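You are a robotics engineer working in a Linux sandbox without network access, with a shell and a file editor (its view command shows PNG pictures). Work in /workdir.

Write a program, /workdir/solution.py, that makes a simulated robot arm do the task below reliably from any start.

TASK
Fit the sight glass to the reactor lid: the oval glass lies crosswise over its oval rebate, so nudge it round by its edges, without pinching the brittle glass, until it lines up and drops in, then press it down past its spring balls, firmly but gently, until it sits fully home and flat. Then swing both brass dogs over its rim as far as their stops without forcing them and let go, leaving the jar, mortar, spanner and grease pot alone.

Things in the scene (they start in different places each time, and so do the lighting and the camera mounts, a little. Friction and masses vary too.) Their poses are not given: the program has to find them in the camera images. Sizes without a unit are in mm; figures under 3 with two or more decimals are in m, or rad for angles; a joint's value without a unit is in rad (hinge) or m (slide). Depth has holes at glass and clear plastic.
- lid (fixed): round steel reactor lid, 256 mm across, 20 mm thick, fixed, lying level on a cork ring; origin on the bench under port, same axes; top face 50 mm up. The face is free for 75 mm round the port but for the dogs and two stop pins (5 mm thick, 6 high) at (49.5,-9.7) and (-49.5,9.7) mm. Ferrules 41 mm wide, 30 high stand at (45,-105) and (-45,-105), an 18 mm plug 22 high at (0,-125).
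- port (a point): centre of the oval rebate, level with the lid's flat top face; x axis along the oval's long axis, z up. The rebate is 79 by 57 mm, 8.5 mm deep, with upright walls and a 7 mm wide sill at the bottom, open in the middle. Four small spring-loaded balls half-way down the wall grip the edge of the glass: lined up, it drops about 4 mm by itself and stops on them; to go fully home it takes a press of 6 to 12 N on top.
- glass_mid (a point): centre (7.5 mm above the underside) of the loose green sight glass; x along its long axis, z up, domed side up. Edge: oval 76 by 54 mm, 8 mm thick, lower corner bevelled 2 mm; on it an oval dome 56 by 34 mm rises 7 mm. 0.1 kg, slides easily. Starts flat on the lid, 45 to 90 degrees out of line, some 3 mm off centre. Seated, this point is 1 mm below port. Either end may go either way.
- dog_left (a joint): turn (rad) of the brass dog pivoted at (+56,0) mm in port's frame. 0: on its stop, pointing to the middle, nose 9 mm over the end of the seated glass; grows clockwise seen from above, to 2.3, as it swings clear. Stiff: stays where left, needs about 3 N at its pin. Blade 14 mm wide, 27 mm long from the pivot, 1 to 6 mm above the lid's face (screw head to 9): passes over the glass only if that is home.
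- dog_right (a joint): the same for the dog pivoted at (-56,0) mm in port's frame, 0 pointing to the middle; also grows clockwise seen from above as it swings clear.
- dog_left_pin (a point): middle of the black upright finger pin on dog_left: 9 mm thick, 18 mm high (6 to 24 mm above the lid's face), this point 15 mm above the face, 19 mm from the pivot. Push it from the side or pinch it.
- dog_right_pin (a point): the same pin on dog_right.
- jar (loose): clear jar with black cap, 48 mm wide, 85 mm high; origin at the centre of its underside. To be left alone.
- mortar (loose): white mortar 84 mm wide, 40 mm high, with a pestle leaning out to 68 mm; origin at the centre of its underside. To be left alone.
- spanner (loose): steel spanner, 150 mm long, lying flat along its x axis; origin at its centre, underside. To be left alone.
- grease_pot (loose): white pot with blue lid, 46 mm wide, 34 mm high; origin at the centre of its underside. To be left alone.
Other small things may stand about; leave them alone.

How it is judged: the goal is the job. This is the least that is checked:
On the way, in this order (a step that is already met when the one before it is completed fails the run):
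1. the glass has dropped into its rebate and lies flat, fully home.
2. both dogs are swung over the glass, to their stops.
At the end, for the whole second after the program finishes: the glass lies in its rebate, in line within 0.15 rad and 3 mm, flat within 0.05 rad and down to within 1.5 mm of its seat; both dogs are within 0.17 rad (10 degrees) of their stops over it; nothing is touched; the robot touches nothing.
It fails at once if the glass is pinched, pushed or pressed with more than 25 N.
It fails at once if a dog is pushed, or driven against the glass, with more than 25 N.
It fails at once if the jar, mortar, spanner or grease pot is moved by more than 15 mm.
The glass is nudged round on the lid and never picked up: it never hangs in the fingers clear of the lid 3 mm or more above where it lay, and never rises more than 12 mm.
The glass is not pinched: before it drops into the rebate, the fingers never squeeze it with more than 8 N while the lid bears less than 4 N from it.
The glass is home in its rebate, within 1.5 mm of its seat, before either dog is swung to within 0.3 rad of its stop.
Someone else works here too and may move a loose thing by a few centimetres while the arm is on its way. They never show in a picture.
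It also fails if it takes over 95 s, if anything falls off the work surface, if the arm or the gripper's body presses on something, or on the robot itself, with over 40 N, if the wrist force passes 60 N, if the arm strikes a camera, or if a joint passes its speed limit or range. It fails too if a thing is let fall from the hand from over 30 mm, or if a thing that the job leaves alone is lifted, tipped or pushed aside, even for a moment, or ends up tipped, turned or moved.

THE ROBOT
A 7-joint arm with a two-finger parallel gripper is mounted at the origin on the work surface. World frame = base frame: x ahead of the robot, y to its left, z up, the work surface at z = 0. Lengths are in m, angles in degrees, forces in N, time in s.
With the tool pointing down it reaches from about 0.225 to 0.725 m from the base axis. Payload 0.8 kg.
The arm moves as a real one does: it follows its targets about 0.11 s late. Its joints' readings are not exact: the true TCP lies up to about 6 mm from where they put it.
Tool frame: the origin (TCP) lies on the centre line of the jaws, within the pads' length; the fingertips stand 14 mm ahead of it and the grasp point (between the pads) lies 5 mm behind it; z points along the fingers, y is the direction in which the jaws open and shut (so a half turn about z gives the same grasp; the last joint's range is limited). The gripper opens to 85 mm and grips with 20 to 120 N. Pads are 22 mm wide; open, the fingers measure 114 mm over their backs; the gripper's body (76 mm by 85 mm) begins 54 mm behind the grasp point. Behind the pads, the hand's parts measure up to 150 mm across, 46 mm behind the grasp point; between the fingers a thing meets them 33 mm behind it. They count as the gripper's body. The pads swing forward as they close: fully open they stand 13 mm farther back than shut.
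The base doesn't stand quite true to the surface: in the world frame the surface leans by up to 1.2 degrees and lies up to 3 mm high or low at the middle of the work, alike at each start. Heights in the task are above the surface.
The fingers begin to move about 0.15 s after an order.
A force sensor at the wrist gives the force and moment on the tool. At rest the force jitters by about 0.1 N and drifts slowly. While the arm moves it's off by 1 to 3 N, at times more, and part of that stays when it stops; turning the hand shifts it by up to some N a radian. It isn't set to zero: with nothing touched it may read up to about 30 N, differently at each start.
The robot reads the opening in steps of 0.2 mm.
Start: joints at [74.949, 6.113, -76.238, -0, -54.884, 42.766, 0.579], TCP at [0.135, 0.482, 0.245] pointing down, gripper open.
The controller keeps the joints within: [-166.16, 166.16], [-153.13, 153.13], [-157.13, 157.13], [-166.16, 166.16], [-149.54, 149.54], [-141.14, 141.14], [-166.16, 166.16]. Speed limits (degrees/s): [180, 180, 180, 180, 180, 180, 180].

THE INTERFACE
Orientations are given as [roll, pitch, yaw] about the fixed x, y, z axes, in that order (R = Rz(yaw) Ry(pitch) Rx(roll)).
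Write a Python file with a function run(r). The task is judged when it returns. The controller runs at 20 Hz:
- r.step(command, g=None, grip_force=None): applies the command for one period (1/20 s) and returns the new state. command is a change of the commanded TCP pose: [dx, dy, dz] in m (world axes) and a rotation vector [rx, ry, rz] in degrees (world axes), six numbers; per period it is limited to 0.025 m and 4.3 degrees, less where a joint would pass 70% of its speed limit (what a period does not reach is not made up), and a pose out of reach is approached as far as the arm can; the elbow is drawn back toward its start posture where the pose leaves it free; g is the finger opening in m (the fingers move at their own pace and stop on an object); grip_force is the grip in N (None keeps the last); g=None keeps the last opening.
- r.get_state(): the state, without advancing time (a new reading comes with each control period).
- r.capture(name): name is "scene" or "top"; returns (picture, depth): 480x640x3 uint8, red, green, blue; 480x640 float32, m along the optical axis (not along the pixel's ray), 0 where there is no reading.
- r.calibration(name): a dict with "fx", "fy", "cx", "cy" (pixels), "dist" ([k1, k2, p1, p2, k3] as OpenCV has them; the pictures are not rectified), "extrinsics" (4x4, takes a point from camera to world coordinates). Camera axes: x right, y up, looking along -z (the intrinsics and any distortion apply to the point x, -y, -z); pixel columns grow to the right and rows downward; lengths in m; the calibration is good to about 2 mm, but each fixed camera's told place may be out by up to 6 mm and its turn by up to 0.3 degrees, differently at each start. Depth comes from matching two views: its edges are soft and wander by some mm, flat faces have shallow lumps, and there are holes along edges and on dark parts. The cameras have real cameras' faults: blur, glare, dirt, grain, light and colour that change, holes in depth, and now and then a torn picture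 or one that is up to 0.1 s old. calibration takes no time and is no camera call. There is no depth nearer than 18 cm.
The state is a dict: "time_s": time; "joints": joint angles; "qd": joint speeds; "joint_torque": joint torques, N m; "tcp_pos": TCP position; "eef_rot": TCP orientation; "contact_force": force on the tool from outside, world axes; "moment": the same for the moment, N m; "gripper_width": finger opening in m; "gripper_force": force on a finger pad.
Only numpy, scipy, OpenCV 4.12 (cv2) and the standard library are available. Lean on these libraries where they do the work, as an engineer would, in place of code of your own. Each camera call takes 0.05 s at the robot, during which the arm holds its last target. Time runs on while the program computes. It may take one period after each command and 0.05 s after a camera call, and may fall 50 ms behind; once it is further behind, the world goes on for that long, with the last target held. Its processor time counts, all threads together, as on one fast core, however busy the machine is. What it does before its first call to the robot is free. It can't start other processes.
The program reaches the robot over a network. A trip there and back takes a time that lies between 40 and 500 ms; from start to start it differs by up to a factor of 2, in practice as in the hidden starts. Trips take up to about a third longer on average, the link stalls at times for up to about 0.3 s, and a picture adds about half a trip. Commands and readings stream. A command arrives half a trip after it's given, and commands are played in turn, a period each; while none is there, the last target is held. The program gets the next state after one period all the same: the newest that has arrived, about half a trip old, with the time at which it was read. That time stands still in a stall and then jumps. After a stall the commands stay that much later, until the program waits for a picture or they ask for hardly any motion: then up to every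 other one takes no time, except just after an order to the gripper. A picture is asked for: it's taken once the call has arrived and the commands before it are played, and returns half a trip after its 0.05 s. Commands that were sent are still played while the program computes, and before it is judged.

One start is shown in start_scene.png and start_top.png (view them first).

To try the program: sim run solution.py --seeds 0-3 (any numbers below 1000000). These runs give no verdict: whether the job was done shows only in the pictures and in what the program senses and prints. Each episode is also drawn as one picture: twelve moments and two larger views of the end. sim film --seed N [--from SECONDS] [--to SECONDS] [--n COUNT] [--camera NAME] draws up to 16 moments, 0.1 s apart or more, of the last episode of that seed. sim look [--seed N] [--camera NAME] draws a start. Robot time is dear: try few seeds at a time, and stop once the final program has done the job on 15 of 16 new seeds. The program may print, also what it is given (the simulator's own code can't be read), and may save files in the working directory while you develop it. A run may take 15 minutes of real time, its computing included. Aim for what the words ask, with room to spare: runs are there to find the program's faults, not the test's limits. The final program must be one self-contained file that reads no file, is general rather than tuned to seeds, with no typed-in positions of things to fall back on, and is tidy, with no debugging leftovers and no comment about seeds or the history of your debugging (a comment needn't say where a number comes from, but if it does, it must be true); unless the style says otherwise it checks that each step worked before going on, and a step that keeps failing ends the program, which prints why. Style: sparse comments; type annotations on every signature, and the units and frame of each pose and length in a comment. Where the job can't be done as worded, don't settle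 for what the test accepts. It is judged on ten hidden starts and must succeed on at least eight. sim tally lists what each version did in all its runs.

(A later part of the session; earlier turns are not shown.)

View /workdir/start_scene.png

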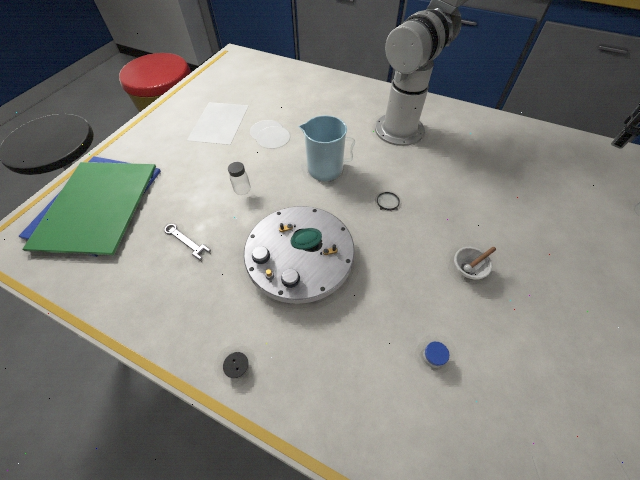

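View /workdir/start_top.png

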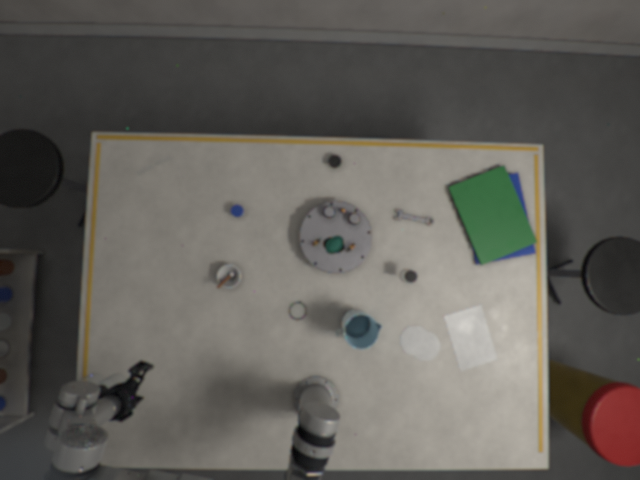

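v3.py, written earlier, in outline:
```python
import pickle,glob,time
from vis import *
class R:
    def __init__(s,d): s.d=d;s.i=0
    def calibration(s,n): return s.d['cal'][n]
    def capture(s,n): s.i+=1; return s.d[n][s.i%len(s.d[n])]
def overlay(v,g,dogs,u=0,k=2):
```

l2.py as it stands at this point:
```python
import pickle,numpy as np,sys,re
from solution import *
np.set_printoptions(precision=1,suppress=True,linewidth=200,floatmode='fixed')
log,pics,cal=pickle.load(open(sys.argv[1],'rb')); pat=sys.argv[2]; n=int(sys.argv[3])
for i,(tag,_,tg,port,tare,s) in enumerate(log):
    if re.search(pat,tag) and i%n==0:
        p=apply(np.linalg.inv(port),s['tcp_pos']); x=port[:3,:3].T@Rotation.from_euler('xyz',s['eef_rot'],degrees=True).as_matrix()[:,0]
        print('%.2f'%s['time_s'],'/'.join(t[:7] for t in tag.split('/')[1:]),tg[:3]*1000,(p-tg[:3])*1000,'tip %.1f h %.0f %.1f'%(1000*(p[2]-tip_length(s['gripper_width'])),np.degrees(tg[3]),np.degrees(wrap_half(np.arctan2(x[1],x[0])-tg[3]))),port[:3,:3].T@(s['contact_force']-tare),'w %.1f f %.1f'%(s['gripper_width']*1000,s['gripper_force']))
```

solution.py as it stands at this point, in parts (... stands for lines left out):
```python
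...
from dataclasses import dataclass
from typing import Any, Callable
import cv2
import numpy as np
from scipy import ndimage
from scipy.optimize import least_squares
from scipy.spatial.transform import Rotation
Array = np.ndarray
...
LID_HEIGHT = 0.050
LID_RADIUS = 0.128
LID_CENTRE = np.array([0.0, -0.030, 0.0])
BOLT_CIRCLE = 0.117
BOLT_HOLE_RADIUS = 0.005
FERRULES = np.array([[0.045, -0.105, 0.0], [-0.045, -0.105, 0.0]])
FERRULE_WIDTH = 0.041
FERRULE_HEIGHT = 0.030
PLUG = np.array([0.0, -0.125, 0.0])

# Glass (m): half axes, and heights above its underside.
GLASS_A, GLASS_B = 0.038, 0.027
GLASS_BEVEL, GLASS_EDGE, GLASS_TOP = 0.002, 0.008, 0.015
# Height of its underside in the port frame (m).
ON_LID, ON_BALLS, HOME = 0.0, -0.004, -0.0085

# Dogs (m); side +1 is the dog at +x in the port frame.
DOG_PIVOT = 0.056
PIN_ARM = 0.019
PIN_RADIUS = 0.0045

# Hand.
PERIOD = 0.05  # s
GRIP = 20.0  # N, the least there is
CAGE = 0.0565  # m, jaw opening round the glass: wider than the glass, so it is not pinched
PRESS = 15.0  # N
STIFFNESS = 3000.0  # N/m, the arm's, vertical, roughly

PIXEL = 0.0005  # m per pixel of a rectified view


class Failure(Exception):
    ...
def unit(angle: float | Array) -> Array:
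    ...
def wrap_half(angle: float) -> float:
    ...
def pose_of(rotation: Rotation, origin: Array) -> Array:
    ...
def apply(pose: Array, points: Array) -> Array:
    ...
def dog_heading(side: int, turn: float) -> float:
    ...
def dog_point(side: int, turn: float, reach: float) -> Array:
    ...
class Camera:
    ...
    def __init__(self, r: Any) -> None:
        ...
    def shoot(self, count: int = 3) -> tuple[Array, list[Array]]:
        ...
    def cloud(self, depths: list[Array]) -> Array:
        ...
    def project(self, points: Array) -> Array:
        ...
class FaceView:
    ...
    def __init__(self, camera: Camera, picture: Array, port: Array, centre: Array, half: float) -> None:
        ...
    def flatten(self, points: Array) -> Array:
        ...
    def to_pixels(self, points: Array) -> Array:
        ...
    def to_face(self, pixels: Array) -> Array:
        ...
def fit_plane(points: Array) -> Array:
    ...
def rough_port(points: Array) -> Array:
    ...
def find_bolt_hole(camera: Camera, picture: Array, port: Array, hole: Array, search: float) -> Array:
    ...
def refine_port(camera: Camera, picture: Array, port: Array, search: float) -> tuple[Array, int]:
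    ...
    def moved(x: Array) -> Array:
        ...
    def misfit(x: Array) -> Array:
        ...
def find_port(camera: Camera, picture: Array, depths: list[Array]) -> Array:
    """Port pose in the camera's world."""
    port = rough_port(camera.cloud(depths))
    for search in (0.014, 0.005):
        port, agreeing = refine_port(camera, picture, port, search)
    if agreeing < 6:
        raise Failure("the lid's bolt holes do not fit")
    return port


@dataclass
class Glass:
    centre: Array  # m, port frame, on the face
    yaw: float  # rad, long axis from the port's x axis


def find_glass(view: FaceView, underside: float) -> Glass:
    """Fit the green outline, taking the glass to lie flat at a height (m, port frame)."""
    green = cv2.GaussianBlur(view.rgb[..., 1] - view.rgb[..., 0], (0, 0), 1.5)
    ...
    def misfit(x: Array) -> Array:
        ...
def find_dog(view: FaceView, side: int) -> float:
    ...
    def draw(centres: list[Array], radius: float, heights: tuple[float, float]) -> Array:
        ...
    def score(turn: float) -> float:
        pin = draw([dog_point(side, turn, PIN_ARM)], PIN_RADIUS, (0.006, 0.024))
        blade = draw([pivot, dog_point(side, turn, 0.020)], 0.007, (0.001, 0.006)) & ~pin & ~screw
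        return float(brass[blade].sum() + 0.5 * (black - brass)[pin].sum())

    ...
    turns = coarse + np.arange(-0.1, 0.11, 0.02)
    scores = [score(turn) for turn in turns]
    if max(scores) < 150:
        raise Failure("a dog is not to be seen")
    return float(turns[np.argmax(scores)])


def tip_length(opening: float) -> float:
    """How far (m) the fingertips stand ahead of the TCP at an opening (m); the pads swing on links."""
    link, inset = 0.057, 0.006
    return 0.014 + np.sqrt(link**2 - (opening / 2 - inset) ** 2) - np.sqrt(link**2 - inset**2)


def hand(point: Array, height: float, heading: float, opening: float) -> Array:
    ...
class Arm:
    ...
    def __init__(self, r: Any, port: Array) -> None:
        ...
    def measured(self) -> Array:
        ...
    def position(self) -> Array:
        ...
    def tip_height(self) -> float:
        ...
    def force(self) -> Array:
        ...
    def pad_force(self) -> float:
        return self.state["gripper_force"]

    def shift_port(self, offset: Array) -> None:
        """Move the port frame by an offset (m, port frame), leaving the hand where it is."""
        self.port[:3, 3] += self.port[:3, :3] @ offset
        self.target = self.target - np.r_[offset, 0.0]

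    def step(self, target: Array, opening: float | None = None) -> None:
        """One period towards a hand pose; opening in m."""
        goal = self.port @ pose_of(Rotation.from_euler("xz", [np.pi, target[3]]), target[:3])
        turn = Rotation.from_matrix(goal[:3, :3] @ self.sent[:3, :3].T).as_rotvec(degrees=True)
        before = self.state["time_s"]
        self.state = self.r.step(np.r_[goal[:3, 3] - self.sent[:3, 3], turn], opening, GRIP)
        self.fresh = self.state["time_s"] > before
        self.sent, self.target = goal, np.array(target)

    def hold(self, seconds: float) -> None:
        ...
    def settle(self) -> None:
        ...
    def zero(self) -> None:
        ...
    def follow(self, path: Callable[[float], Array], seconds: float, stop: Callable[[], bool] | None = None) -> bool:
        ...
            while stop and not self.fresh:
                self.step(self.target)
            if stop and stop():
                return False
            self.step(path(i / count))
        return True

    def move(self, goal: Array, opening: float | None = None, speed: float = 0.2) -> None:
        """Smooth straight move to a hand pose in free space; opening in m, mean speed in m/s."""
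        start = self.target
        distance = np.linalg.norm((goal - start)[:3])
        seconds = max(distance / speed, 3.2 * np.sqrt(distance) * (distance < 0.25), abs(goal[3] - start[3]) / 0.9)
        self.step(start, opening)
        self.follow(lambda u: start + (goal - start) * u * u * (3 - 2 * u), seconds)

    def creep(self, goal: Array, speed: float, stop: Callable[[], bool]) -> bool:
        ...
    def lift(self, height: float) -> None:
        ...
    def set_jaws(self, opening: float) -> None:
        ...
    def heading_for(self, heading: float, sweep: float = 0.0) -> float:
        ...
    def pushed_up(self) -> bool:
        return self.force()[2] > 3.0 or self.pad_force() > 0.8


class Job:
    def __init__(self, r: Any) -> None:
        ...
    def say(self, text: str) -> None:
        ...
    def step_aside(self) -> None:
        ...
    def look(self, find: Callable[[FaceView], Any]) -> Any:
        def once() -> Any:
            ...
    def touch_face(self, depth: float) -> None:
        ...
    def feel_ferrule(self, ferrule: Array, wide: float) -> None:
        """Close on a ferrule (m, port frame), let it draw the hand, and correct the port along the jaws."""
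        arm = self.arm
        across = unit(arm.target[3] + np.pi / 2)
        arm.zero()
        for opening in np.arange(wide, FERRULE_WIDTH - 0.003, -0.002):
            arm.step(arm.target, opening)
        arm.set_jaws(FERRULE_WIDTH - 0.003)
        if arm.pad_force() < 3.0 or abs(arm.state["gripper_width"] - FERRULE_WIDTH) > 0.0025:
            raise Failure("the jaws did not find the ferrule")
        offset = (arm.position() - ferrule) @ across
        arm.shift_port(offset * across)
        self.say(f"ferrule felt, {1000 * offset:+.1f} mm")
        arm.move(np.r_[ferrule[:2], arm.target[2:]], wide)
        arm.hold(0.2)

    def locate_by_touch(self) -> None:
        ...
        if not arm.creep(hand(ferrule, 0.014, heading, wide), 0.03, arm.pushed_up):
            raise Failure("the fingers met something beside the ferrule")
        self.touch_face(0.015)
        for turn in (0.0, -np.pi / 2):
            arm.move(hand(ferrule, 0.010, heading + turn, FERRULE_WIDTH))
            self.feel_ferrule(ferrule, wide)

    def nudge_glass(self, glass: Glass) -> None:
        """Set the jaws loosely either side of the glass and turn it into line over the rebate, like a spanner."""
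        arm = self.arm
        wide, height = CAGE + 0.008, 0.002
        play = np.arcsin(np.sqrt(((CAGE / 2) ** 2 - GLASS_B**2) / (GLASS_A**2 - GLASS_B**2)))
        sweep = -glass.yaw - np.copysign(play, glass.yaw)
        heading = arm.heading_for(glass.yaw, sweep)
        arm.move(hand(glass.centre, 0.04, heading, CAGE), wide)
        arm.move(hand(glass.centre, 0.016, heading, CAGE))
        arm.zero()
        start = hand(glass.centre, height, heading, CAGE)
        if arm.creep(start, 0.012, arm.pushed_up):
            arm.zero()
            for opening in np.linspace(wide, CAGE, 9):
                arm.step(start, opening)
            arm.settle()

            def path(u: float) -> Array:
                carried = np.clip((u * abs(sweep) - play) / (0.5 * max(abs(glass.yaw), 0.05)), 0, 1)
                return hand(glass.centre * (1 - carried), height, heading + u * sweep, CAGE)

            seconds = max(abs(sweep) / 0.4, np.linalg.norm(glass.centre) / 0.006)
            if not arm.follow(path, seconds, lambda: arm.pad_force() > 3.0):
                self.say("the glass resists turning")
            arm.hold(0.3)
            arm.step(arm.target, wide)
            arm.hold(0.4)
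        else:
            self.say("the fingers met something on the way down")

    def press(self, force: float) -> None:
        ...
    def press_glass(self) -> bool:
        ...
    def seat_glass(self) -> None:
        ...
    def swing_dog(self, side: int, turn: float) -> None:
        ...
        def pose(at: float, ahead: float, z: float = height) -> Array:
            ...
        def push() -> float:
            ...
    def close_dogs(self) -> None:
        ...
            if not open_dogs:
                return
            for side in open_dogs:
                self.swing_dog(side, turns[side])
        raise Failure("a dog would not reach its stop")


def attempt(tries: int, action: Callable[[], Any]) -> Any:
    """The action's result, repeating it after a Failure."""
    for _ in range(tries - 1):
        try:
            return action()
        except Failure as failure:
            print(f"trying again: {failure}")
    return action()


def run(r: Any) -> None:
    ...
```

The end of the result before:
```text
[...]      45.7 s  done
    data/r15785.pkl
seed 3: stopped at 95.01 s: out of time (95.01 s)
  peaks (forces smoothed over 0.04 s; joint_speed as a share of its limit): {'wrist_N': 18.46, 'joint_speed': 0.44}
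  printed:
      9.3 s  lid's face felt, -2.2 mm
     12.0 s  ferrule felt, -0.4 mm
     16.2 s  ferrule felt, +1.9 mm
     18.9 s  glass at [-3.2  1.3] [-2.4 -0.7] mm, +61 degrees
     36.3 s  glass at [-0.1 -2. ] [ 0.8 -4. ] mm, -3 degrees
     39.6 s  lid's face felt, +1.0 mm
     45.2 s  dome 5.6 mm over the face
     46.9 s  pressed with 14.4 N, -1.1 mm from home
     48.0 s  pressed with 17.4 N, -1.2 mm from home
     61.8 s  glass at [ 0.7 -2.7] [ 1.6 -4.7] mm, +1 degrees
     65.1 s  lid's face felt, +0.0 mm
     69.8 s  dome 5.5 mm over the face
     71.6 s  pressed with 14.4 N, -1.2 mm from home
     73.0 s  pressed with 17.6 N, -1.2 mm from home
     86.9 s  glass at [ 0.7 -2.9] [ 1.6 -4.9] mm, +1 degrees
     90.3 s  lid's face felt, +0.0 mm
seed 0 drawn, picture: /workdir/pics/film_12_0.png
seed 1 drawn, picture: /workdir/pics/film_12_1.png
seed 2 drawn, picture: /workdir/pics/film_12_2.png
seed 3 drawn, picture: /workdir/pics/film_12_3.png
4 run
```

```bash
cd /workdir; cat > l4.py <<'E'
import sys,pickle
from v3 import overlay,R
from solution import *
rows=[]
for f in sys.argv[1:]:
    log,pics,cal=pickle.load(open(f,'rb'))
    c=Camera(R({'cal':{'scene':cal},'scene':[p[1] for p in pics[:3]]})); port=find_port(c,*c.shoot()); outs=[]
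    for i in range(3,len(pics),3):
        v=FaceView(c,np.median([p[1][0] for p in pics[i:i+3]],0).astype(np.float32),port,np.zeros(3),.11)
        tg=log[pics[i][0]-1][2]
        if 3<i<30: 
            yaw=wrap_half(tg[3])+np.sign(g0.yaw)*np.radians(18); g=Glass(np.r_[tg[:2],0],yaw)
        else: g=g0=find_glass(v,0) if i==3 else Glass(np.zeros(3),0)
        o=overlay(v,g,[],0,2)[240:-240,240:-240].copy(); cv2.putText(o,'%.0f'%np.degrees(g.yaw),(5,25),0,.8,(0,255,255),2); outs.append(o)
    rows+=[np.hstack(outs[:5]),np.hstack(outs[5:10])]
cv2.imwrite('a.png',np.vstack(rows))
E
python3 l4.py data/r97033.pkl data/r15785.pkl; python3 l2.py data/r15785.pkl 'press_glass/(creep|press)' 3
```

View /workdir/a.png

```text
39.93 press_g/creep/follow [ 0.0  0.0 33.0] [ 0.1  0.5 -0.1] tip 18.9 h -198 0.0 [-0.1  0.1  0.1] w 0.0 f 0.0
40.08 press_g/creep/follow [ 0.0  0.0 32.0] [0.1 0.5 0.8] tip 18.8 h -198 0.0 [-0.3  0.4  0.2] w 0.0 f 0.0
40.24 press_g/creep/follow [ 0.0  0.0 30.9] [ 0.2 -0.2  1.2] tip 18.1 h -198 0.0 [-0.2  0.0  0.2] w 0.0 f 0.0
40.38 press_g/creep/follow [ 0.0  0.0 29.9] [ 0.2 -0.9  1.6] tip 17.5 h -198 0.0 [-0.1 -0.2  0.1] w 0.0 f 0.0
40.53 press_g/creep/follow [ 0.0  0.0 29.2] [ 0.2 -1.3  1.6] tip 16.8 h -198 0.0 [-0.3 -0.0  0.1] w 0.0 f 0.0
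40.68 press_g/creep/follow [ 0.0  0.0 28.2] [ 0.1 -0.9  1.7] tip 15.8 h -198 0.0 [ 0.1 -0.1  0.3] w 0.0 f 0.0
40.83 press_g/creep/follow [ 0.0  0.0 27.1] [-0.0 -0.6  1.3] tip 14.5 h -198 0.0 [-0.1 -0.1  0.3] w 0.0 f 0.0
40.98 press_g/creep/follow [ 0.0  0.0 26.1] [-0.1 -0.4  1.2] tip 13.3 h -198 0.0 [ 0.1 -0.1  0.4] w 0.0 f 0.0
41.13 press_g/creep/follow [ 0.0  0.0 25.1] [-0.2 -0.4  1.2] tip 12.2 h -198 0.0 [ 0.1 -0.1  0.4] w 0.0 f 0.0
41.28 press_g/creep/follow [ 0.0  0.0 24.0] [-0.3 -0.4  1.1] tip 11.1 h -198 -0.0 [-0.3 -0.1  0.4] w 0.0 f 0.0
41.43 press_g/creep/follow [ 0.0  0.0 23.0] [-0.3 -0.4  1.1] tip 10.1 h -198 -0.0 [-0.2 -0.3  0.3] w 0.0 f 0.0
41.58 press_g/creep/follow [ 0.0  0.0 22.0] [-0.3 -0.4  1.1] tip 9.1 h -198 -0.0 [-0.1 -0.4  0.2] w 0.0 f 0.0
41.74 press_g/creep/follow [ 0.0  0.0 20.9] [-0.3 -0.4  1.1] tip 8.0 h -198 -0.0 [0.0 0.0 1.0] w 0.0 f 0.6
41.88 press_g/press [ 0.0  0.0 20.4] [-0.3 -0.7  1.4] tip 7.8 h -198 -0.0 [-0.3  0.6  3.0] w -0.0 f 1.5
42.03 press_g/press [ 0.0  0.0 20.4] [-0.2 -0.7  1.3] tip 7.6 h -198 -0.0 [-0.1  1.1  4.7] w -0.0 f 2.3
42.18 press_g/press [ 0.0  0.0 20.4] [-0.2 -0.9  0.1] tip 6.5 h -198 -0.0 [ 0.2 -0.2  2.2] w -0.0 f 1.1
42.33 press_g/press [ 0.0  0.0 20.3] [-0.3 -0.9 -0.4] tip 5.8 h -198 -0.0 [-0.0 -0.4  1.5] w -0.0 f 0.6
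42.48 press_g/press [ 0.0  0.0 20.1] [-0.3 -0.9 -0.2] tip 5.9 h -198 -0.0 [-0.1 -0.4  1.5] w -0.0 f 0.4
42.63 press_g/press [ 0.0  0.0 19.9] [-0.3 -0.9 -0.1] tip 5.8 h -198 -0.0 [-0.2 -0.5  1.4] w -0.0 f 0.5
42.79 press_g/press [ 0.0  0.0 19.7] [-0.3 -0.9  0.1] tip 5.9 h -198 -0.0 [-0.4 -0.5  1.4] w -0.0 f 0.4
42.93 press_g/press [ 0.0  0.0 19.6] [-0.3 -0.9  0.3] tip 5.8 h -198 -0.0 [-0.6 -0.4  1.3] w -0.0 f 0.5
43.08 press_g/press [ 0.0  0.0 19.4] [-0.2 -0.9  0.5] tip 5.9 h -198 -0.0 [-0.5 -0.5  1.5] w -0.0 f 0.5
43.23 press_g/press [ 0.0  0.0 19.2] [-0.3 -0.9  0.6] tip 5.8 h -198 0.0 [-0.5 -0.6  2.0] w -0.0 f 0.8
43.39 press_g/press [ 0.0  0.0 19.0] [-0.3 -0.9  0.8] tip 5.8 h -198 0.0 [-0.7 -0.6  2.5] w -0.0 f 1.1
43.53 press_g/press [ 0.0  0.0 18.9] [-0.2 -0.9  0.8] tip 5.8 h -198 0.0 [-0.9 -0.7  3.1] w -0.0 f 1.3
43.68 press_g/press [ 0.0  0.0 18.9] [-0.2 -0.9  0.9] tip 5.7 h -198 -0.0 [-1.0 -0.7  4.2] w -0.0 f 1.9
43.80 press_g/press [ 0.0  0.0 18.9] [-0.2 -0.8  0.8] tip 5.7 h -198 -0.0 [-1.0 -0.7  4.8] w -0.0 f 2.2
43.98 press_g/press [ 0.0  0.0 18.7] [-0.2 -0.8  1.0] tip 5.7 h -198 -0.0 [-1.2 -0.6  5.9] w -0.0 f 2.7
44.14 press_g/press [ 0.0  0.0 18.2] [-0.2 -0.8  1.5] tip 5.7 h -198 -0.0 [-1.2 -0.6  6.2] w -0.0 f 2.9
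44.28 press_g/press [ 0.0  0.0 17.6] [-0.2 -0.9  2.0] tip 5.6 h -198 -0.0 [-1.2 -0.1  8.1] w -0.0 f 3.8
44.43 press_g/press [ 0.0  0.0 17.1] [-0.2 -0.9  2.5] tip 5.6 h -198 -0.0 [-1.4  0.3  9.6] w -0.0 f 4.6
44.58 press_g/press [ 0.0  0.0 16.7] [-0.2 -0.9  2.9] tip 5.6 h -198 -0.0 [-1.5  0.6 10.8] w -0.0 f 5.2
44.73 press_g/press [ 0.0  0.0 16.4] [-0.2 -0.9  3.2] tip 5.6 h -198 -0.0 [-1.4  0.8 11.8] w -0.0 f 5.7
44.88 press_g/press [ 0.0  0.0 16.2] [-0.2 -0.9  3.4] tip 5.6 h -198 -0.0 [-1.6  0.9 12.6] w -0.0 f 6.0
45.03 press_g/press [ 0.0  0.0 16.0] [-0.2 -0.9  3.5] tip 5.5 h -198 -0.0 [-1.6  1.2 13.1] w -0.0 f 6.3
45.18 press_g/press [ 0.0  0.0 15.9] [-0.2 -0.9  3.7] tip 5.6 h -198 -0.0 [-1.7  1.2 13.5] w -0.0 f 6.6
45.33 press_g/press [ 0.0  0.0 15.8] [-0.2 -0.9  3.8] tip 5.5 h -198 -0.0 [-1.6  1.5 13.9] w -0.0 f 6.7
45.48 press_g/press [ 0.0  0.0 15.7] [-0.2 -0.9  3.9] tip 5.5 h -198 -0.0 [-1.6  1.4 14.2] w -0.0 f 6.9
45.63 press_g/press [ 0.0  0.0 15.6] [-0.2 -0.9  3.9] tip 5.5 h -198 -0.0 [-1.6  1.5 14.4] w -0.0 f 6.9
```

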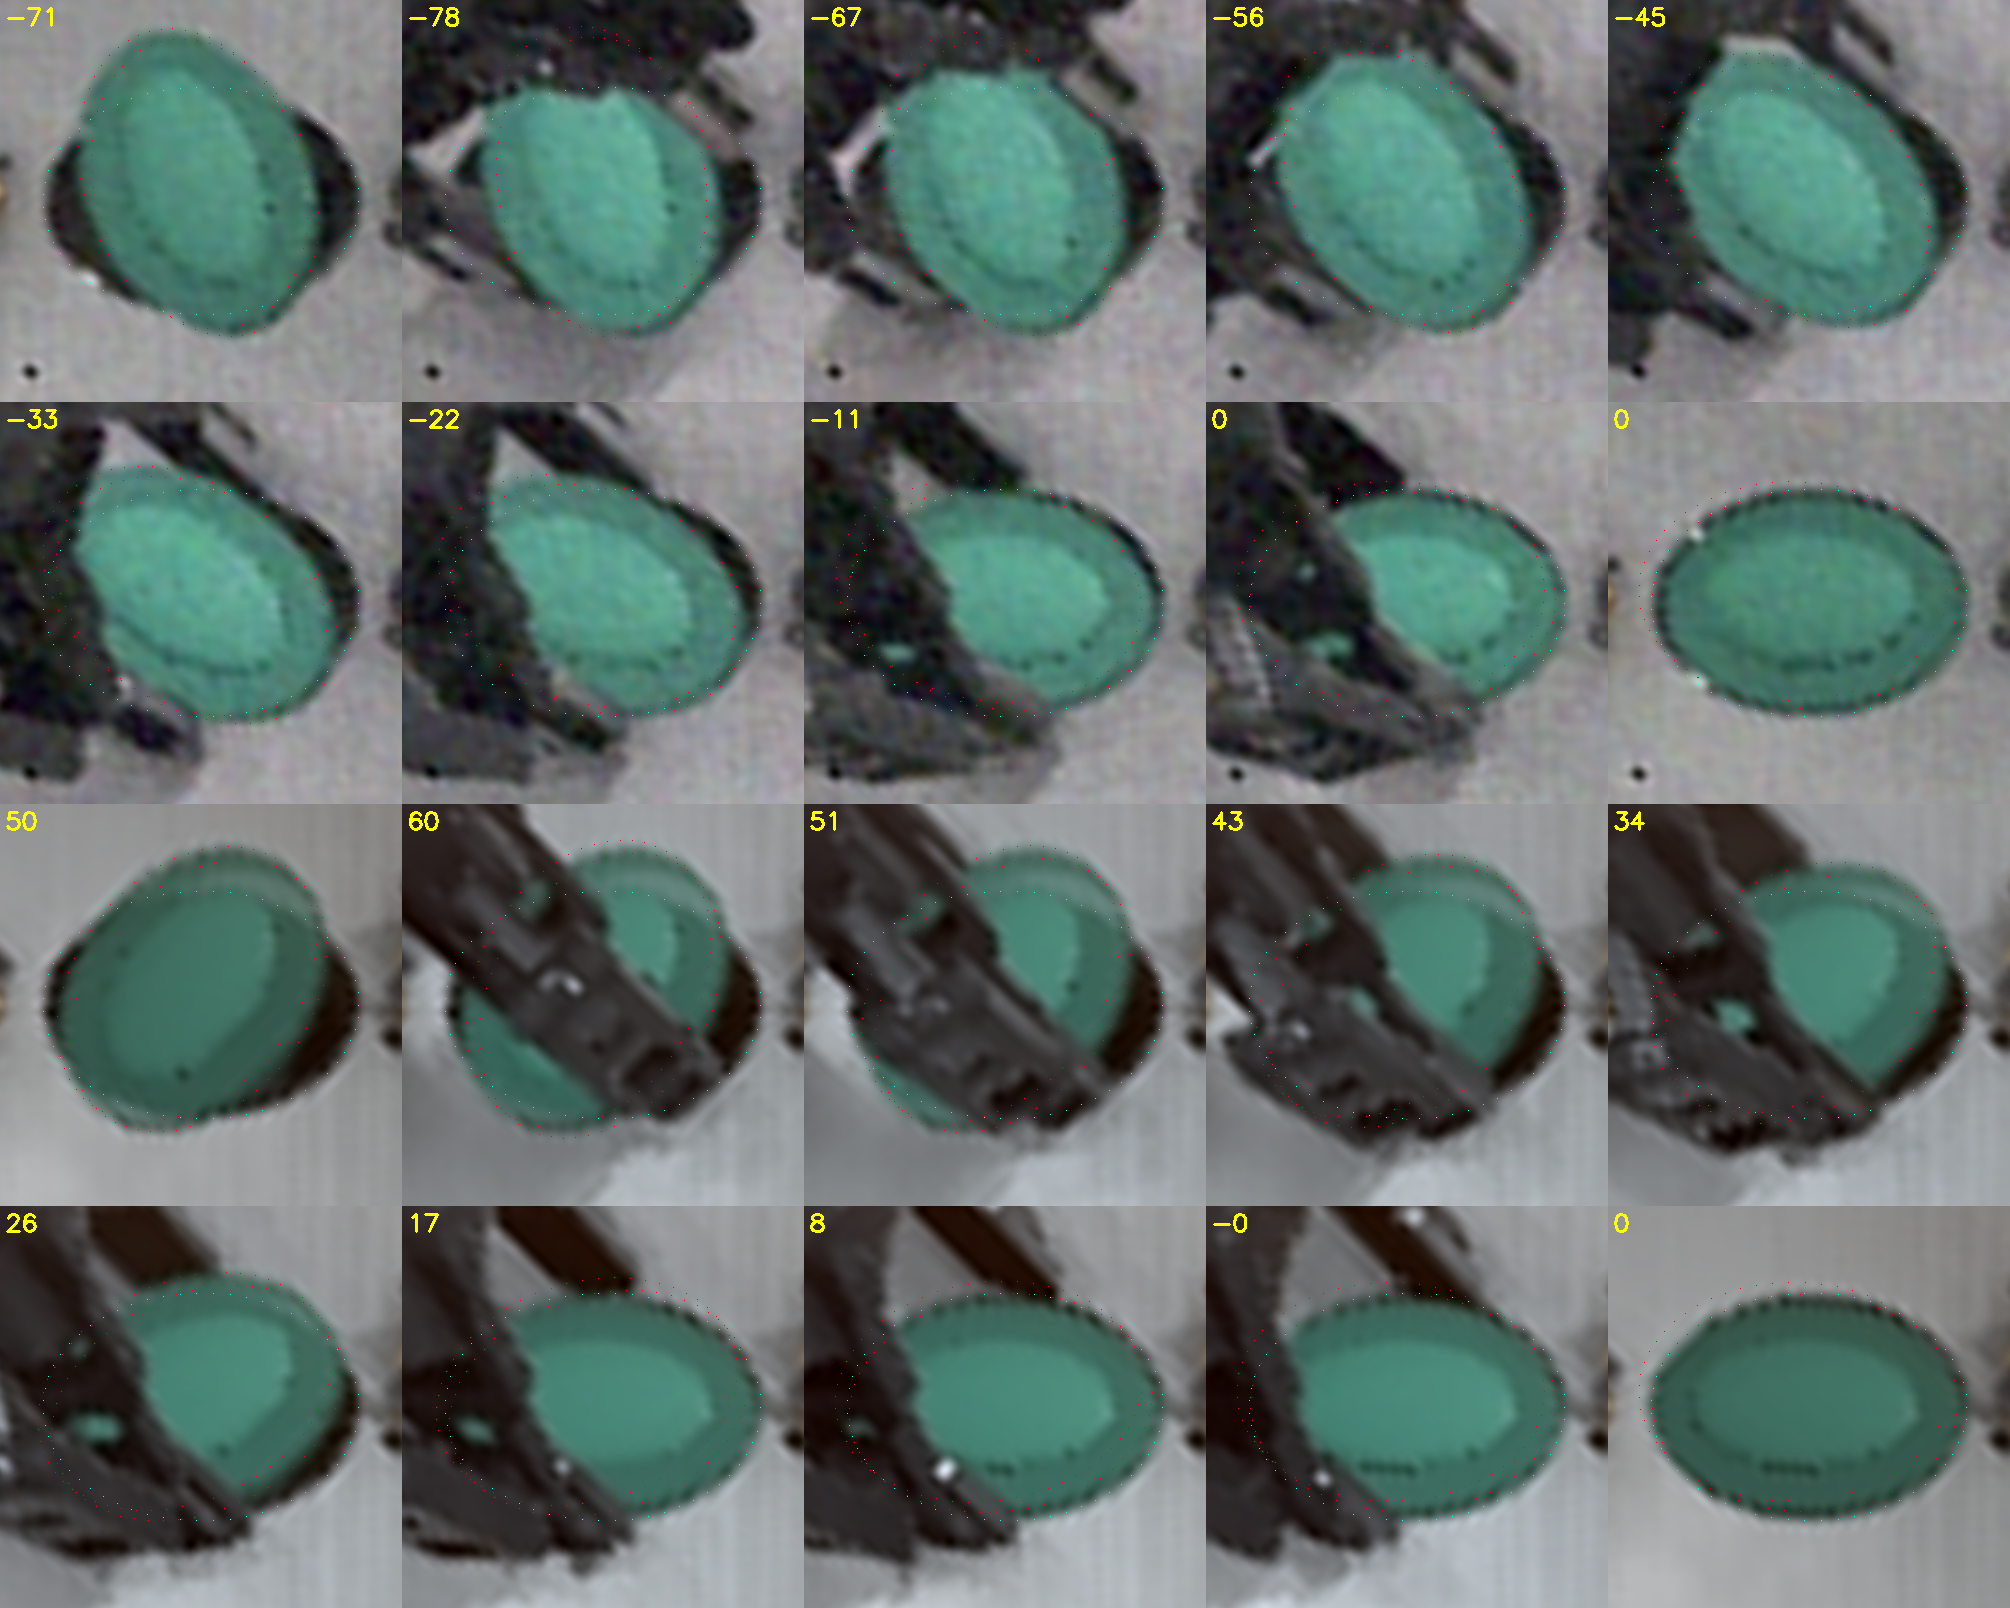

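```bash
cd /workdir; python3 - <<'E'
s=open('solution.py').read()
s=s.replace('''opening: float | None = None, speed: float = 0.2) -> None:
        """Smooth straight move to a hand pose in free space; opening in m, mean speed in m/s."""''','''opening: float | None = None) -> None:
        """Smooth straight move to a hand pose in free space; opening in m."""''')
s=s.replace("max(distance / speed, 3.2 * np.sqrt(distance) * (distance < 0.25), abs","max(distance / 0.2, 3.2 * np.sqrt(distance), abs")
s=s.replace('''        return self.state["gripper_force"]''','''        """Force (N) on both pads together; the reading is their mean."""
        return 2 * self.state["gripper_force"]''')
s=s.replace("self.pad_force() > 0.8","self.pad_force() > 1.5")
s=s.replace("arm.pad_force() < 3.0 or","arm.pad_force() < 6.0 or")
a=s.index("    def nudge_glass"); b=s.index("def attempt(")
s=s[:a]+'''    def straddle_glass(self, glass: Glass, heading: float, opening: float) -> bool:
        """Lower the fingers beside the glass and bring them to an opening (m); False if they meet something."""
        arm = self.arm
        wide = min(opening + CLEARANCE, WIDEST)
        arm.move(hand(glass.centre, 0.04, heading, opening), wide)
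        arm.move(hand(glass.centre, 0.024, heading, opening))
        arm.zero()
        if not arm.creep(hand(glass.centre, NUDGE_HEIGHT, heading, opening), 0.015, arm.pushed_up):
            self.say("the fingers met something on the way down")
            return False
        arm.zero()
        for width in np.linspace(wide, opening, 9):
            arm.step(arm.target, width)
        arm.settle()
        return True

    def nudge(self, path: Callable[[float], Array], seconds: float) -> None:
        """Take the straddled glass along a path of hand poses, giving up if it resists, and let go."""
        arm = self.arm
        if not arm.follow(path, seconds, lambda: arm.pad_force() > 4.0):
            self.say("the glass resists")
        arm.hold(0.3)
        arm.step(arm.target, min(arm.state["gripper_width"] + CLEARANCE, WIDEST))
        arm.hold(0.4)

    def turn_glass(self, glass: Glass) -> None:
        """With the jaws loose on its long sides, like a spanner, turn the glass into line over the rebate."""
        opening = 2 * GLASS_B + PLAY
        lag = np.arcsin(np.sqrt(((opening / 2) ** 2 - GLASS_B**2) / (GLASS_A**2 - GLASS_B**2)))
        sweep = -glass.yaw - np.copysign(lag, glass.yaw)
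        heading = self.arm.heading_for(glass.yaw, sweep)

        def path(u: float) -> Array:
            carried = np.clip((u * abs(sweep) - lag) / max(0.5 * abs(glass.yaw), 0.01), 0, 1)
            return hand(glass.centre * (1 - carried), NUDGE_HEIGHT, heading + u * sweep, opening)

        if self.straddle_glass(glass, heading, opening):
            self.nudge(path, abs(sweep) / 0.4)

    def slide_glass(self, glass: Glass, dogs: dict[int, float]) -> bool:
        """Push a stray glass towards the port along one of its axes; False if the dogs leave no room for that."""
        axes = [(glass.yaw, 2 * GLASS_A + PLAY), (glass.yaw + np.pi / 2, 2 * GLASS_B + PLAY)]
        for angle, opening in sorted(axes, key=lambda axis: -abs(glass.centre @ unit(axis[0]))):
            offset = glass.centre @ unit(angle)
            travel = -(offset + np.copysign(PLAY / 2, offset)) * unit(angle)
            heading = self.arm.heading_for(angle + np.pi / 2)
            clear = fingers_clear(glass.centre, heading, min(opening + CLEARANCE, WIDEST), dogs) and all(
                fingers_clear(glass.centre + u * travel, heading, opening, dogs) for u in (0.5, 1.0))
            if abs(offset) > 0.003 and clear:
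                if self.straddle_glass(glass, heading, opening):
                    self.nudge(lambda u: hand(glass.centre + u * travel, NUDGE_HEIGHT, heading, opening),
                               np.linalg.norm(travel) / 0.015)
                return True
        return False

    def bear_down(self, force: float) -> float:
        """Hold a force (N) on the dome until it is steady; returns how far (m) the glass stands above its seat."""
        arm = self.arm
        steady = 0
        for _ in range(120):
            lacking = force - arm.force()[2]
            steady = steady + 1 if abs(lacking) < 1.2 and arm.fresh else 0
            if steady >= 6 or arm.tip_height() < SEATED_DOME - 0.003:
                break
            speed = np.clip(lacking / STIFFNESS / 0.7, -0.005, 0.005) if arm.fresh else 0.0
            arm.step(arm.target - [0, 0, speed * PERIOD, 0])
        return arm.tip_height() - SEATED_DOME

    def press_glass(self, glass: Glass) -> bool:
        """Press on the dome with shut fingers; True if its height then shows the glass to be home."""
        arm = self.arm
        heading = arm.target[3]
        beside = np.array([0.0, 0.055, 0.0])
        arm.move(hand(beside, 0.03, heading, 0.0), 0.0)
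        arm.move(hand(beside, 0.005, heading, 0.0))
        self.touch_face(0.005)
        arm.lift(0.019)
        arm.move(hand(np.zeros(3), 0.019, heading, 0.0))
        arm.zero()
        arm.creep(hand(np.zeros(3), SEATED_DOME - 0.003, heading, 0.0), 0.007, lambda: arm.force()[2] > 2.5)
        arm.hold(0.4)
        self.say(f"dome met {1000 * (arm.tip_height() - SEATED_DOME):.1f} mm above home")
        for again in (False, True):
            if again:  # an end may be caught on the rebate's lip: ease the glass off it
                self.bear_down(3.0)
                inwards = -glass.centre / max(np.linalg.norm(glass.centre), 1e-6)
                arm.creep(arm.target + np.r_[0.006 * inwards, 0.0], 0.006, lambda: arm.force() @ inwards < -4.0)
                arm.hold(0.3)
                arm.move(np.r_[arm.position()[:2], arm.target[2:]])
            if arm.tip_height() > ON_BALLS + GLASS_TOP + 0.002:
                continue
            proud = self.bear_down(PRESS)
            self.say(f"pressed with {arm.force()[2]:.1f} N, dome {1000 * proud:+.1f} mm from home")
            if arm.force()[2] > PRESS - 2.0 and proud < 0.001:
                return True
        return False

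    def seat_glass(self) -> None:
        for _ in range(5):
            self.step_aside()
            loose, sunk, dogs = self.look(
                lambda view: (find_glass(view, ON_LID), find_glass(view, ON_BALLS), find_dogs(view)))
            if abs(sunk.yaw) < 0.2 and np.linalg.norm(sunk.centre) < 0.008:
                self.say(f"glass in line: {sunk}")
                if self.press_glass(sunk):
                    return
                continue
            self.say(f"glass loose: {loose}")
            if np.linalg.norm(loose.centre) > 0.007 and self.slide_glass(loose, dogs):
                continue
            if not fingers_clear(loose.centre, loose.yaw, 2 * GLASS_B + PLAY + CLEARANCE, dogs):
                raise Failure("there is no room for the fingers beside the glass")
            self.turn_glass(loose)
        raise Failure("the glass would not go home")

    def swing_dog(self, side: int, turn: float) -> None:
        """Straddle the pin of a dog at a turn (rad) and push it round with one pad until it meets its stop."""
        arm = self.arm
        opening, height, limit = 0.020, 0.012, 8.0  # m, m, N
        slack = opening / 2 - PIN_RADIUS
        heading = arm.heading_for(dog_heading(side, turn), turn)

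        def pose(at: float, ahead: float, z: float = height) -> Array:
            """Hand pose with the pads along the blade at a turn (rad), its middle ahead (m) of the pin."""
            point = dog_point(side, at, PIN_ARM) + ahead * unit(dog_heading(side, at) + np.pi / 2)
            return hand(point, z, heading + turn - at, opening)

        arm.lift(0.034)
        arm.move(pose(turn, 0.0, 0.034), opening)
        arm.zero()
        if not arm.creep(pose(turn, 0.0), 0.02, arm.pushed_up):
            self.say("the fingers met the dog on the way down")
            return
        arm.move(pose(turn, slack))
        near = min(turn, 0.1)
        if arm.follow(lambda u: pose(turn + (near - turn) * u, slack), (turn - near) / 0.75,
                      lambda: arm.pad_force() > limit):
            arm.hold(0.3)
            at_stop = min(max(arm.pad_force(), 3.0) + 2.0, limit)
            arm.creep(pose(0.0, slack + 0.008), 0.005, lambda: arm.pad_force() > at_stop)
        arm.hold(0.2)
        forward = unit(dog_heading(side, turn + heading - arm.target[3]) + np.pi / 2)
        short = slack - (arm.position() - dog_point(side, 0.0, PIN_ARM)) @ forward
        self.say(f"dog {side:+d} stopped under {arm.pad_force():.1f} N, {1000 * short:+.1f} mm from its stop")
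        arm.move(np.r_[arm.position() - 0.7 * slack * forward, arm.target[3]])

    def close_dogs(self) -> None:
        self.step_aside()
        glass, dogs = self.look(lambda view: (find_glass(view, HOME), find_dogs(view)))
        self.say(f"glass home: {glass}")
        if abs(glass.yaw) > 0.15 or np.linalg.norm(glass.centre) > 0.003:
            raise Failure("the glass does not look seated")
        for _ in range(3):
            for side, turn in dogs.items():
                if turn > DOG_SHUT:
                    self.swing_dog(side, turn)
            self.step_aside()
            dogs = self.look(find_dogs)
            self.say(f"dogs seen at {dogs[1]:.2f} and {dogs[-1]:.2f} rad")
            if max(dogs.values()) <= DOG_SHUT:
                return
        raise Failure("a dog would not reach its stop")


'''+s[b:]
s=s.replace("CAGE = 0.0565  # m, jaw opening round the glass: wider than the glass, so it is not pinched\n",
"""WIDEST = 0.085  # m
PAD_WIDTH, FINGER_THICKNESS = 0.022, 0.008  # m, near the tip
PLAY = 0.0025  # m, by which the jaws stay wider than the glass, so that it is not pinched
CLEARANCE = 0.008  # m, more opening on the way down and up
NUDGE_HEIGHT = 0.0025  # m, fingertips over the face
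""")
s=s.replace("ON_LID, ON_BALLS, HOME = 0.0, -0.004, -0.0085\n","ON_LID, ON_BALLS, HOME = 0.0, -0.004, -0.0085\nSEATED_DOME = HOME + GLASS_TOP - 0.0008  # m, as the fingertips read it under load\n")
s=s.replace("PIN_RADIUS = 0.0045\n","PIN_RADIUS = 0.0045\nBLADE_RADIUS, BLADE_REACH = 0.007, 0.020  # half width, and centre of the round nose\nSTOP_PIN, STOP_RADIUS = np.array([0.0495, -0.0097, 0.0]), 0.0025\nDOG_SHUT = 0.13  # rad, as the camera sees it\n")
s=s.replace("dog_point(side, turn, 0.020)], 0.007,","dog_point(side, turn, BLADE_REACH)], BLADE_RADIUS,")
s=s.replace('''from the port's x axis

''','''from the port's x axis

    def __str__(self) -> str:
        return f"({1000 * self.centre[0]:+.1f}, {1000 * self.centre[1]:+.1f}) mm, {np.degrees(self.yaw):+.0f} degrees"

''')
s=s.replace('''def tip_length(''','''def find_dogs(view: FaceView) -> dict[int, float]:
    """Each side's turn (rad)."""
    return {side: find_dog(view, side) for side in (1, -1)}


def fingers_clear(centre: Array, heading: float, opening: float, dogs: dict[int, float]) -> bool:
    """Whether fingertips about a centre (m, port frame), at a heading (rad) and opening (m), miss the fittings."""
    discs = [(ferrule, FERRULE_WIDTH / 2) for ferrule in FERRULES]
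    for side, turn in dogs.items():
        discs += [(dog_point(side, turn, reach), BLADE_RADIUS) for reach in np.linspace(0, BLADE_REACH, 4)]
        discs.append((side * STOP_PIN, STOP_RADIUS))
    for middle, radius in discs:
        along, across = np.abs((middle - centre) @ unit(heading + np.array([0, np.pi / 2])).T)
        gaps = along - PAD_WIDTH / 2, abs(across - (opening + FINGER_THICKNESS) / 2) - FINGER_THICKNESS / 2
        if np.linalg.norm(np.maximum(gaps, 0)) < radius + 0.001:
            return False
    return True


def tip_length(''',1)
open('solution.py','w').write(s)
E
cat solution.py wrap.txt > dev.py; sim run dev.py --seeds 4-11
```

```text
seed 4: ran (64.62 s, 0.06 s of it while the program computed)
  peaks (forces smoothed over 0.04 s; joint_speed as a share of its limit): {'wrist_N': 14.68, 'joint_speed': 0.43}
  printed:
     10.0 s  lid's face felt, -7.2 mm
     12.6 s  ferrule felt, -3.1 mm
     16.9 s  ferrule felt, +2.5 mm
     19.5 s  glass loose: (+0.2, -0.2) mm, +61 degrees
     31.0 s  glass in line: (+0.3, -1.1) mm, -0 degrees
     34.5 s  lid's face felt, +0.3 mm
     39.0 s  dome met 0.1 mm above home
     40.8 s  pressed with 14.3 N, dome -0.1 mm from home
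     42.7 s  glass home: (+0.2, -0.8) mm, -1 degrees
     51.1 s  dog +1 stopped under 6.5 N, -0.5 mm from its stop
     60.7 s  dog -1 stopped under 5.9 N, -0.4 mm from its stop
     62.8 s  dogs seen at 0.08 and -0.12 rad
     62.8 s  done
    data/r12269.pkl
seed 5: ran (64.88 s, 0.06 s of it while the program computed)
  peaks (forces smoothed over 0.04 s; joint_speed as a share of its limit): {'wrist_N': 14.51, 'joint_speed': 0.43}
  printed:
     10.1 s  lid's face felt, -6.1 mm
     12.8 s  ferrule felt, +1.9 mm
     17.0 s  ferrule felt, +5.1 mm
     19.7 s  glass loose: (-2.5, -0.7) mm, +48 degrees
     30.9 s  glass in line: (+0.4, -1.4) mm, -1 degrees
     34.3 s  lid's face felt, +0.6 mm
     38.7 s  dome met 0.1 mm above home
     40.6 s  pressed with 14.2 N, dome -0.1 mm from home
     42.4 s  glass home: (+0.2, -0.6) mm, -1 degrees
     50.7 s  dog +1 stopped under 6.2 N, -0.4 mm from its stop
     60.9 s  dog -1 stopped under 5.9 N, -0.5 mm from its stop
     63.0 s  dogs seen at 0.08 and -0.08 rad
     63.0 s  done
    data/r3508.pkl
seed 6: ran (64.08 s, 0.05 s of it while the program computed)
  peaks (forces smoothed over 0.04 s; joint_speed as a share of its limit): {'wrist_N': 14.58, 'joint_speed': 0.43}
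  printed:
      9.6 s  lid's face felt, -4.7 mm
     12.8 s  ferrule felt, +4.2 mm
     17.2 s  ferrule felt, +2.6 mm
     19.9 s  glass loose: (+2.6, +1.4) mm, +72 degrees
     31.7 s  glass in line: (+0.1, -1.1) mm, -1 degrees
     34.8 s  lid's face felt, +0.8 mm
     39.1 s  dome met -0.0 mm above home
     41.2 s  pressed with 14.1 N, dome -0.4 mm from home
     43.0 s  glass home: (+0.1, -0.0) mm, +0 degrees
     51.3 s  dog +1 stopped under 5.8 N, -0.2 mm from its stop
     60.3 s  dog -1 stopped under 5.9 N, -0.6 mm from its stop
     62.3 s  dogs seen at 0.06 and -0.10 rad
     62.3 s  done
    data/r98995.pkl
seed 7: ran (64.71 s, 0.05 s of it while the program computed)
  peaks (forces smoothed over 0.04 s; joint_speed as a share of its limit): {'wrist_N': 14.7, 'joint_speed': 0.44}
  printed:
      9.4 s  lid's face felt, -5.0 mm
     12.2 s  ferrule felt, -3.3 mm
     16.4 s  ferrule felt, -1.6 mm
     19.0 s  glass loose: (-1.0, +2.0) mm, -61 degrees
     30.4 s  glass in line: (+1.3, -2.2) mm, +1 degrees
     33.6 s  lid's face felt, +0.2 mm
     37.7 s  dome met 0.2 mm above home
     39.8 s  pressed with 14.2 N, dome -0.1 mm from home
     41.6 s  glass home: (+0.6, -1.1) mm, -2 degrees
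     51.6 s  dog +1 stopped under 7.1 N, -0.1 mm from its stop
     60.9 s  dog -1 stopped under 6.0 N, -0.4 mm from its stop
     62.9 s  dogs seen at 0.06 and -0.10 rad
     62.9 s  done
    data/r89466.pkl
seed 8: ran (64.89 s, 0.05 s of it while the program computed)
  peaks (forces smoothed over 0.04 s; joint_speed as a share of its limit): {'wrist_N': 15.02, 'joint_speed': 0.46}
  printed:
      9.2 s  lid's face felt, -1.7 mm
     11.8 s  ferrule felt, -2.2 mm
     16.1 s  ferrule felt, +5.5 mm
     18.9 s  glass loose: (+1.9, -0.1) mm, +77 degrees
     31.9 s  glass in line: (-0.9, -1.8) mm, -2 degrees
     35.1 s  lid's face felt, +1.2 mm
     39.4 s  dome met -0.1 mm above home
     41.4 s  pressed with 14.3 N, dome -0.4 mm from home
     43.3 s  glass home: (-0.4, -0.3) mm, +0 degrees
     51.4 s  dog +1 stopped under 5.9 N, -0.3 mm from its stop
     60.9 s  dog -1 stopped under 6.0 N, -0.3 mm from its stop
     63.0 s  dogs seen at 0.06 and -0.08 rad
     63.0 s  done
    data/r29131.pkl
seed 9: ran (63.31 s, 0.05 s of it while the program computed)
  peaks (forces smoothed over 0.04 s; joint_speed as a share of its limit): {'wrist_N': 18.34, 'joint_speed': 0.52}
  printed:
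      9.1 s  lid's face felt, -3.8 mm
     11.7 s  ferrule felt, -0.1 mm
     16.0 s  ferrule felt, -1.7 mm
     18.7 s  glass loose: (+1.5, +2.6) mm, -51 degrees
     29.8 s  glass in line: (+1.8, -1.8) mm, +3 degrees
     33.0 s  lid's face felt, +1.5 mm
     37.3 s  dome met -0.2 mm above home
     39.1 s  pressed with 14.2 N, dome -0.4 mm from home
     41.0 s  glass home: (+0.8, -0.7) mm, -1 degrees
     50.0 s  dog +1 stopped under 5.9 N, -0.2 mm from its stop
     59.4 s  dog -1 stopped under 6.1 N, -0.3 mm from its stop
     61.5 s  dogs seen at 0.06 and -0.10 rad
     61.5 s  done
    data/r4654.pkl
seed 10: ran (64.87 s, 0.05 s of it while the program computed)
  peaks (forces smoothed over 0.04 s; joint_speed as a share of its limit): {'wrist_N': 15.04, 'joint_speed': 0.46}
  printed:
      9.9 s  lid's face felt, -4.1 mm
     12.6 s  ferrule felt, +2.3 mm
     16.8 s  ferrule felt, -2.2 mm
     19.4 s  glass loose: (+0.1, -1.7) mm, -60 degrees
     30.7 s  glass in line: (+2.1, -0.8) mm, +3 degrees
     33.8 s  lid's face felt, +0.7 mm
     38.0 s  dome met -0.2 mm above home
     40.1 s  pressed with 14.2 N, dome -0.4 mm from home
     41.9 s  glass home: (+0.6, -0.2) mm, -0 degrees
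     50.9 s  dog +1 stopped under 6.1 N, +0.2 mm from its stop
     61.1 s  dog -1 stopped under 6.2 N, -0.6 mm from its stop
     63.1 s  dogs seen at 0.08 and -0.10 rad
     63.1 s  done
    data/r588.pkl
seed 11: ran (63.19 s, 0.05 s of it while the program computed)
  peaks (forces smoothed over 0.04 s; joint_speed as a share of its limit): {'wrist_N': 14.87, 'joint_speed': 0.43}
  printed:
      9.3 s  lid's face felt, -1.7 mm
     11.9 s  ferrule felt, -1.3 mm
     16.0 s  ferrule felt, +4.8 mm
     18.7 s  glass loose: (-2.5, +3.7) mm, +59 degrees
     30.1 s  glass in line: (+0.1, -0.6) mm, -0 degrees
     33.3 s  lid's face felt, +0.5 mm
     37.4 s  dome met 0.1 mm above home
     39.3 s  pressed with 14.4 N, dome -0.2 mm from home
     41.1 s  glass home: (+0.3, -0.4) mm, +0 degrees
     49.6 s  dog +1 stopped under 6.9 N, -0.6 mm from its stop
     59.4 s  dog -1 stopped under 6.0 N, -0.4 mm from its stop
     61.4 s  dogs seen at 0.08 and -0.12 rad
     61.4 s  done
    data/r91811.pkl
seed 4 drawn, picture: /workdir/pics/film_20_4.png
seed 5 drawn, picture: /workdir/pics/film_20_5.png
seed 6 drawn, picture: /workdir/pics/film_20_6.png
seed 7 drawn, picture: /workdir/pics/film_20_7.png
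seed 8 drawn, picture: /workdir/pics/film_20_8.png
seed 9 drawn, picture: /workdir/pics/film_20_9.png
seed 10 drawn, picture: /workdir/pics/film_20_10.png
seed 11 drawn, picture: /workdir/pics/film_20_11.png
8 run
```

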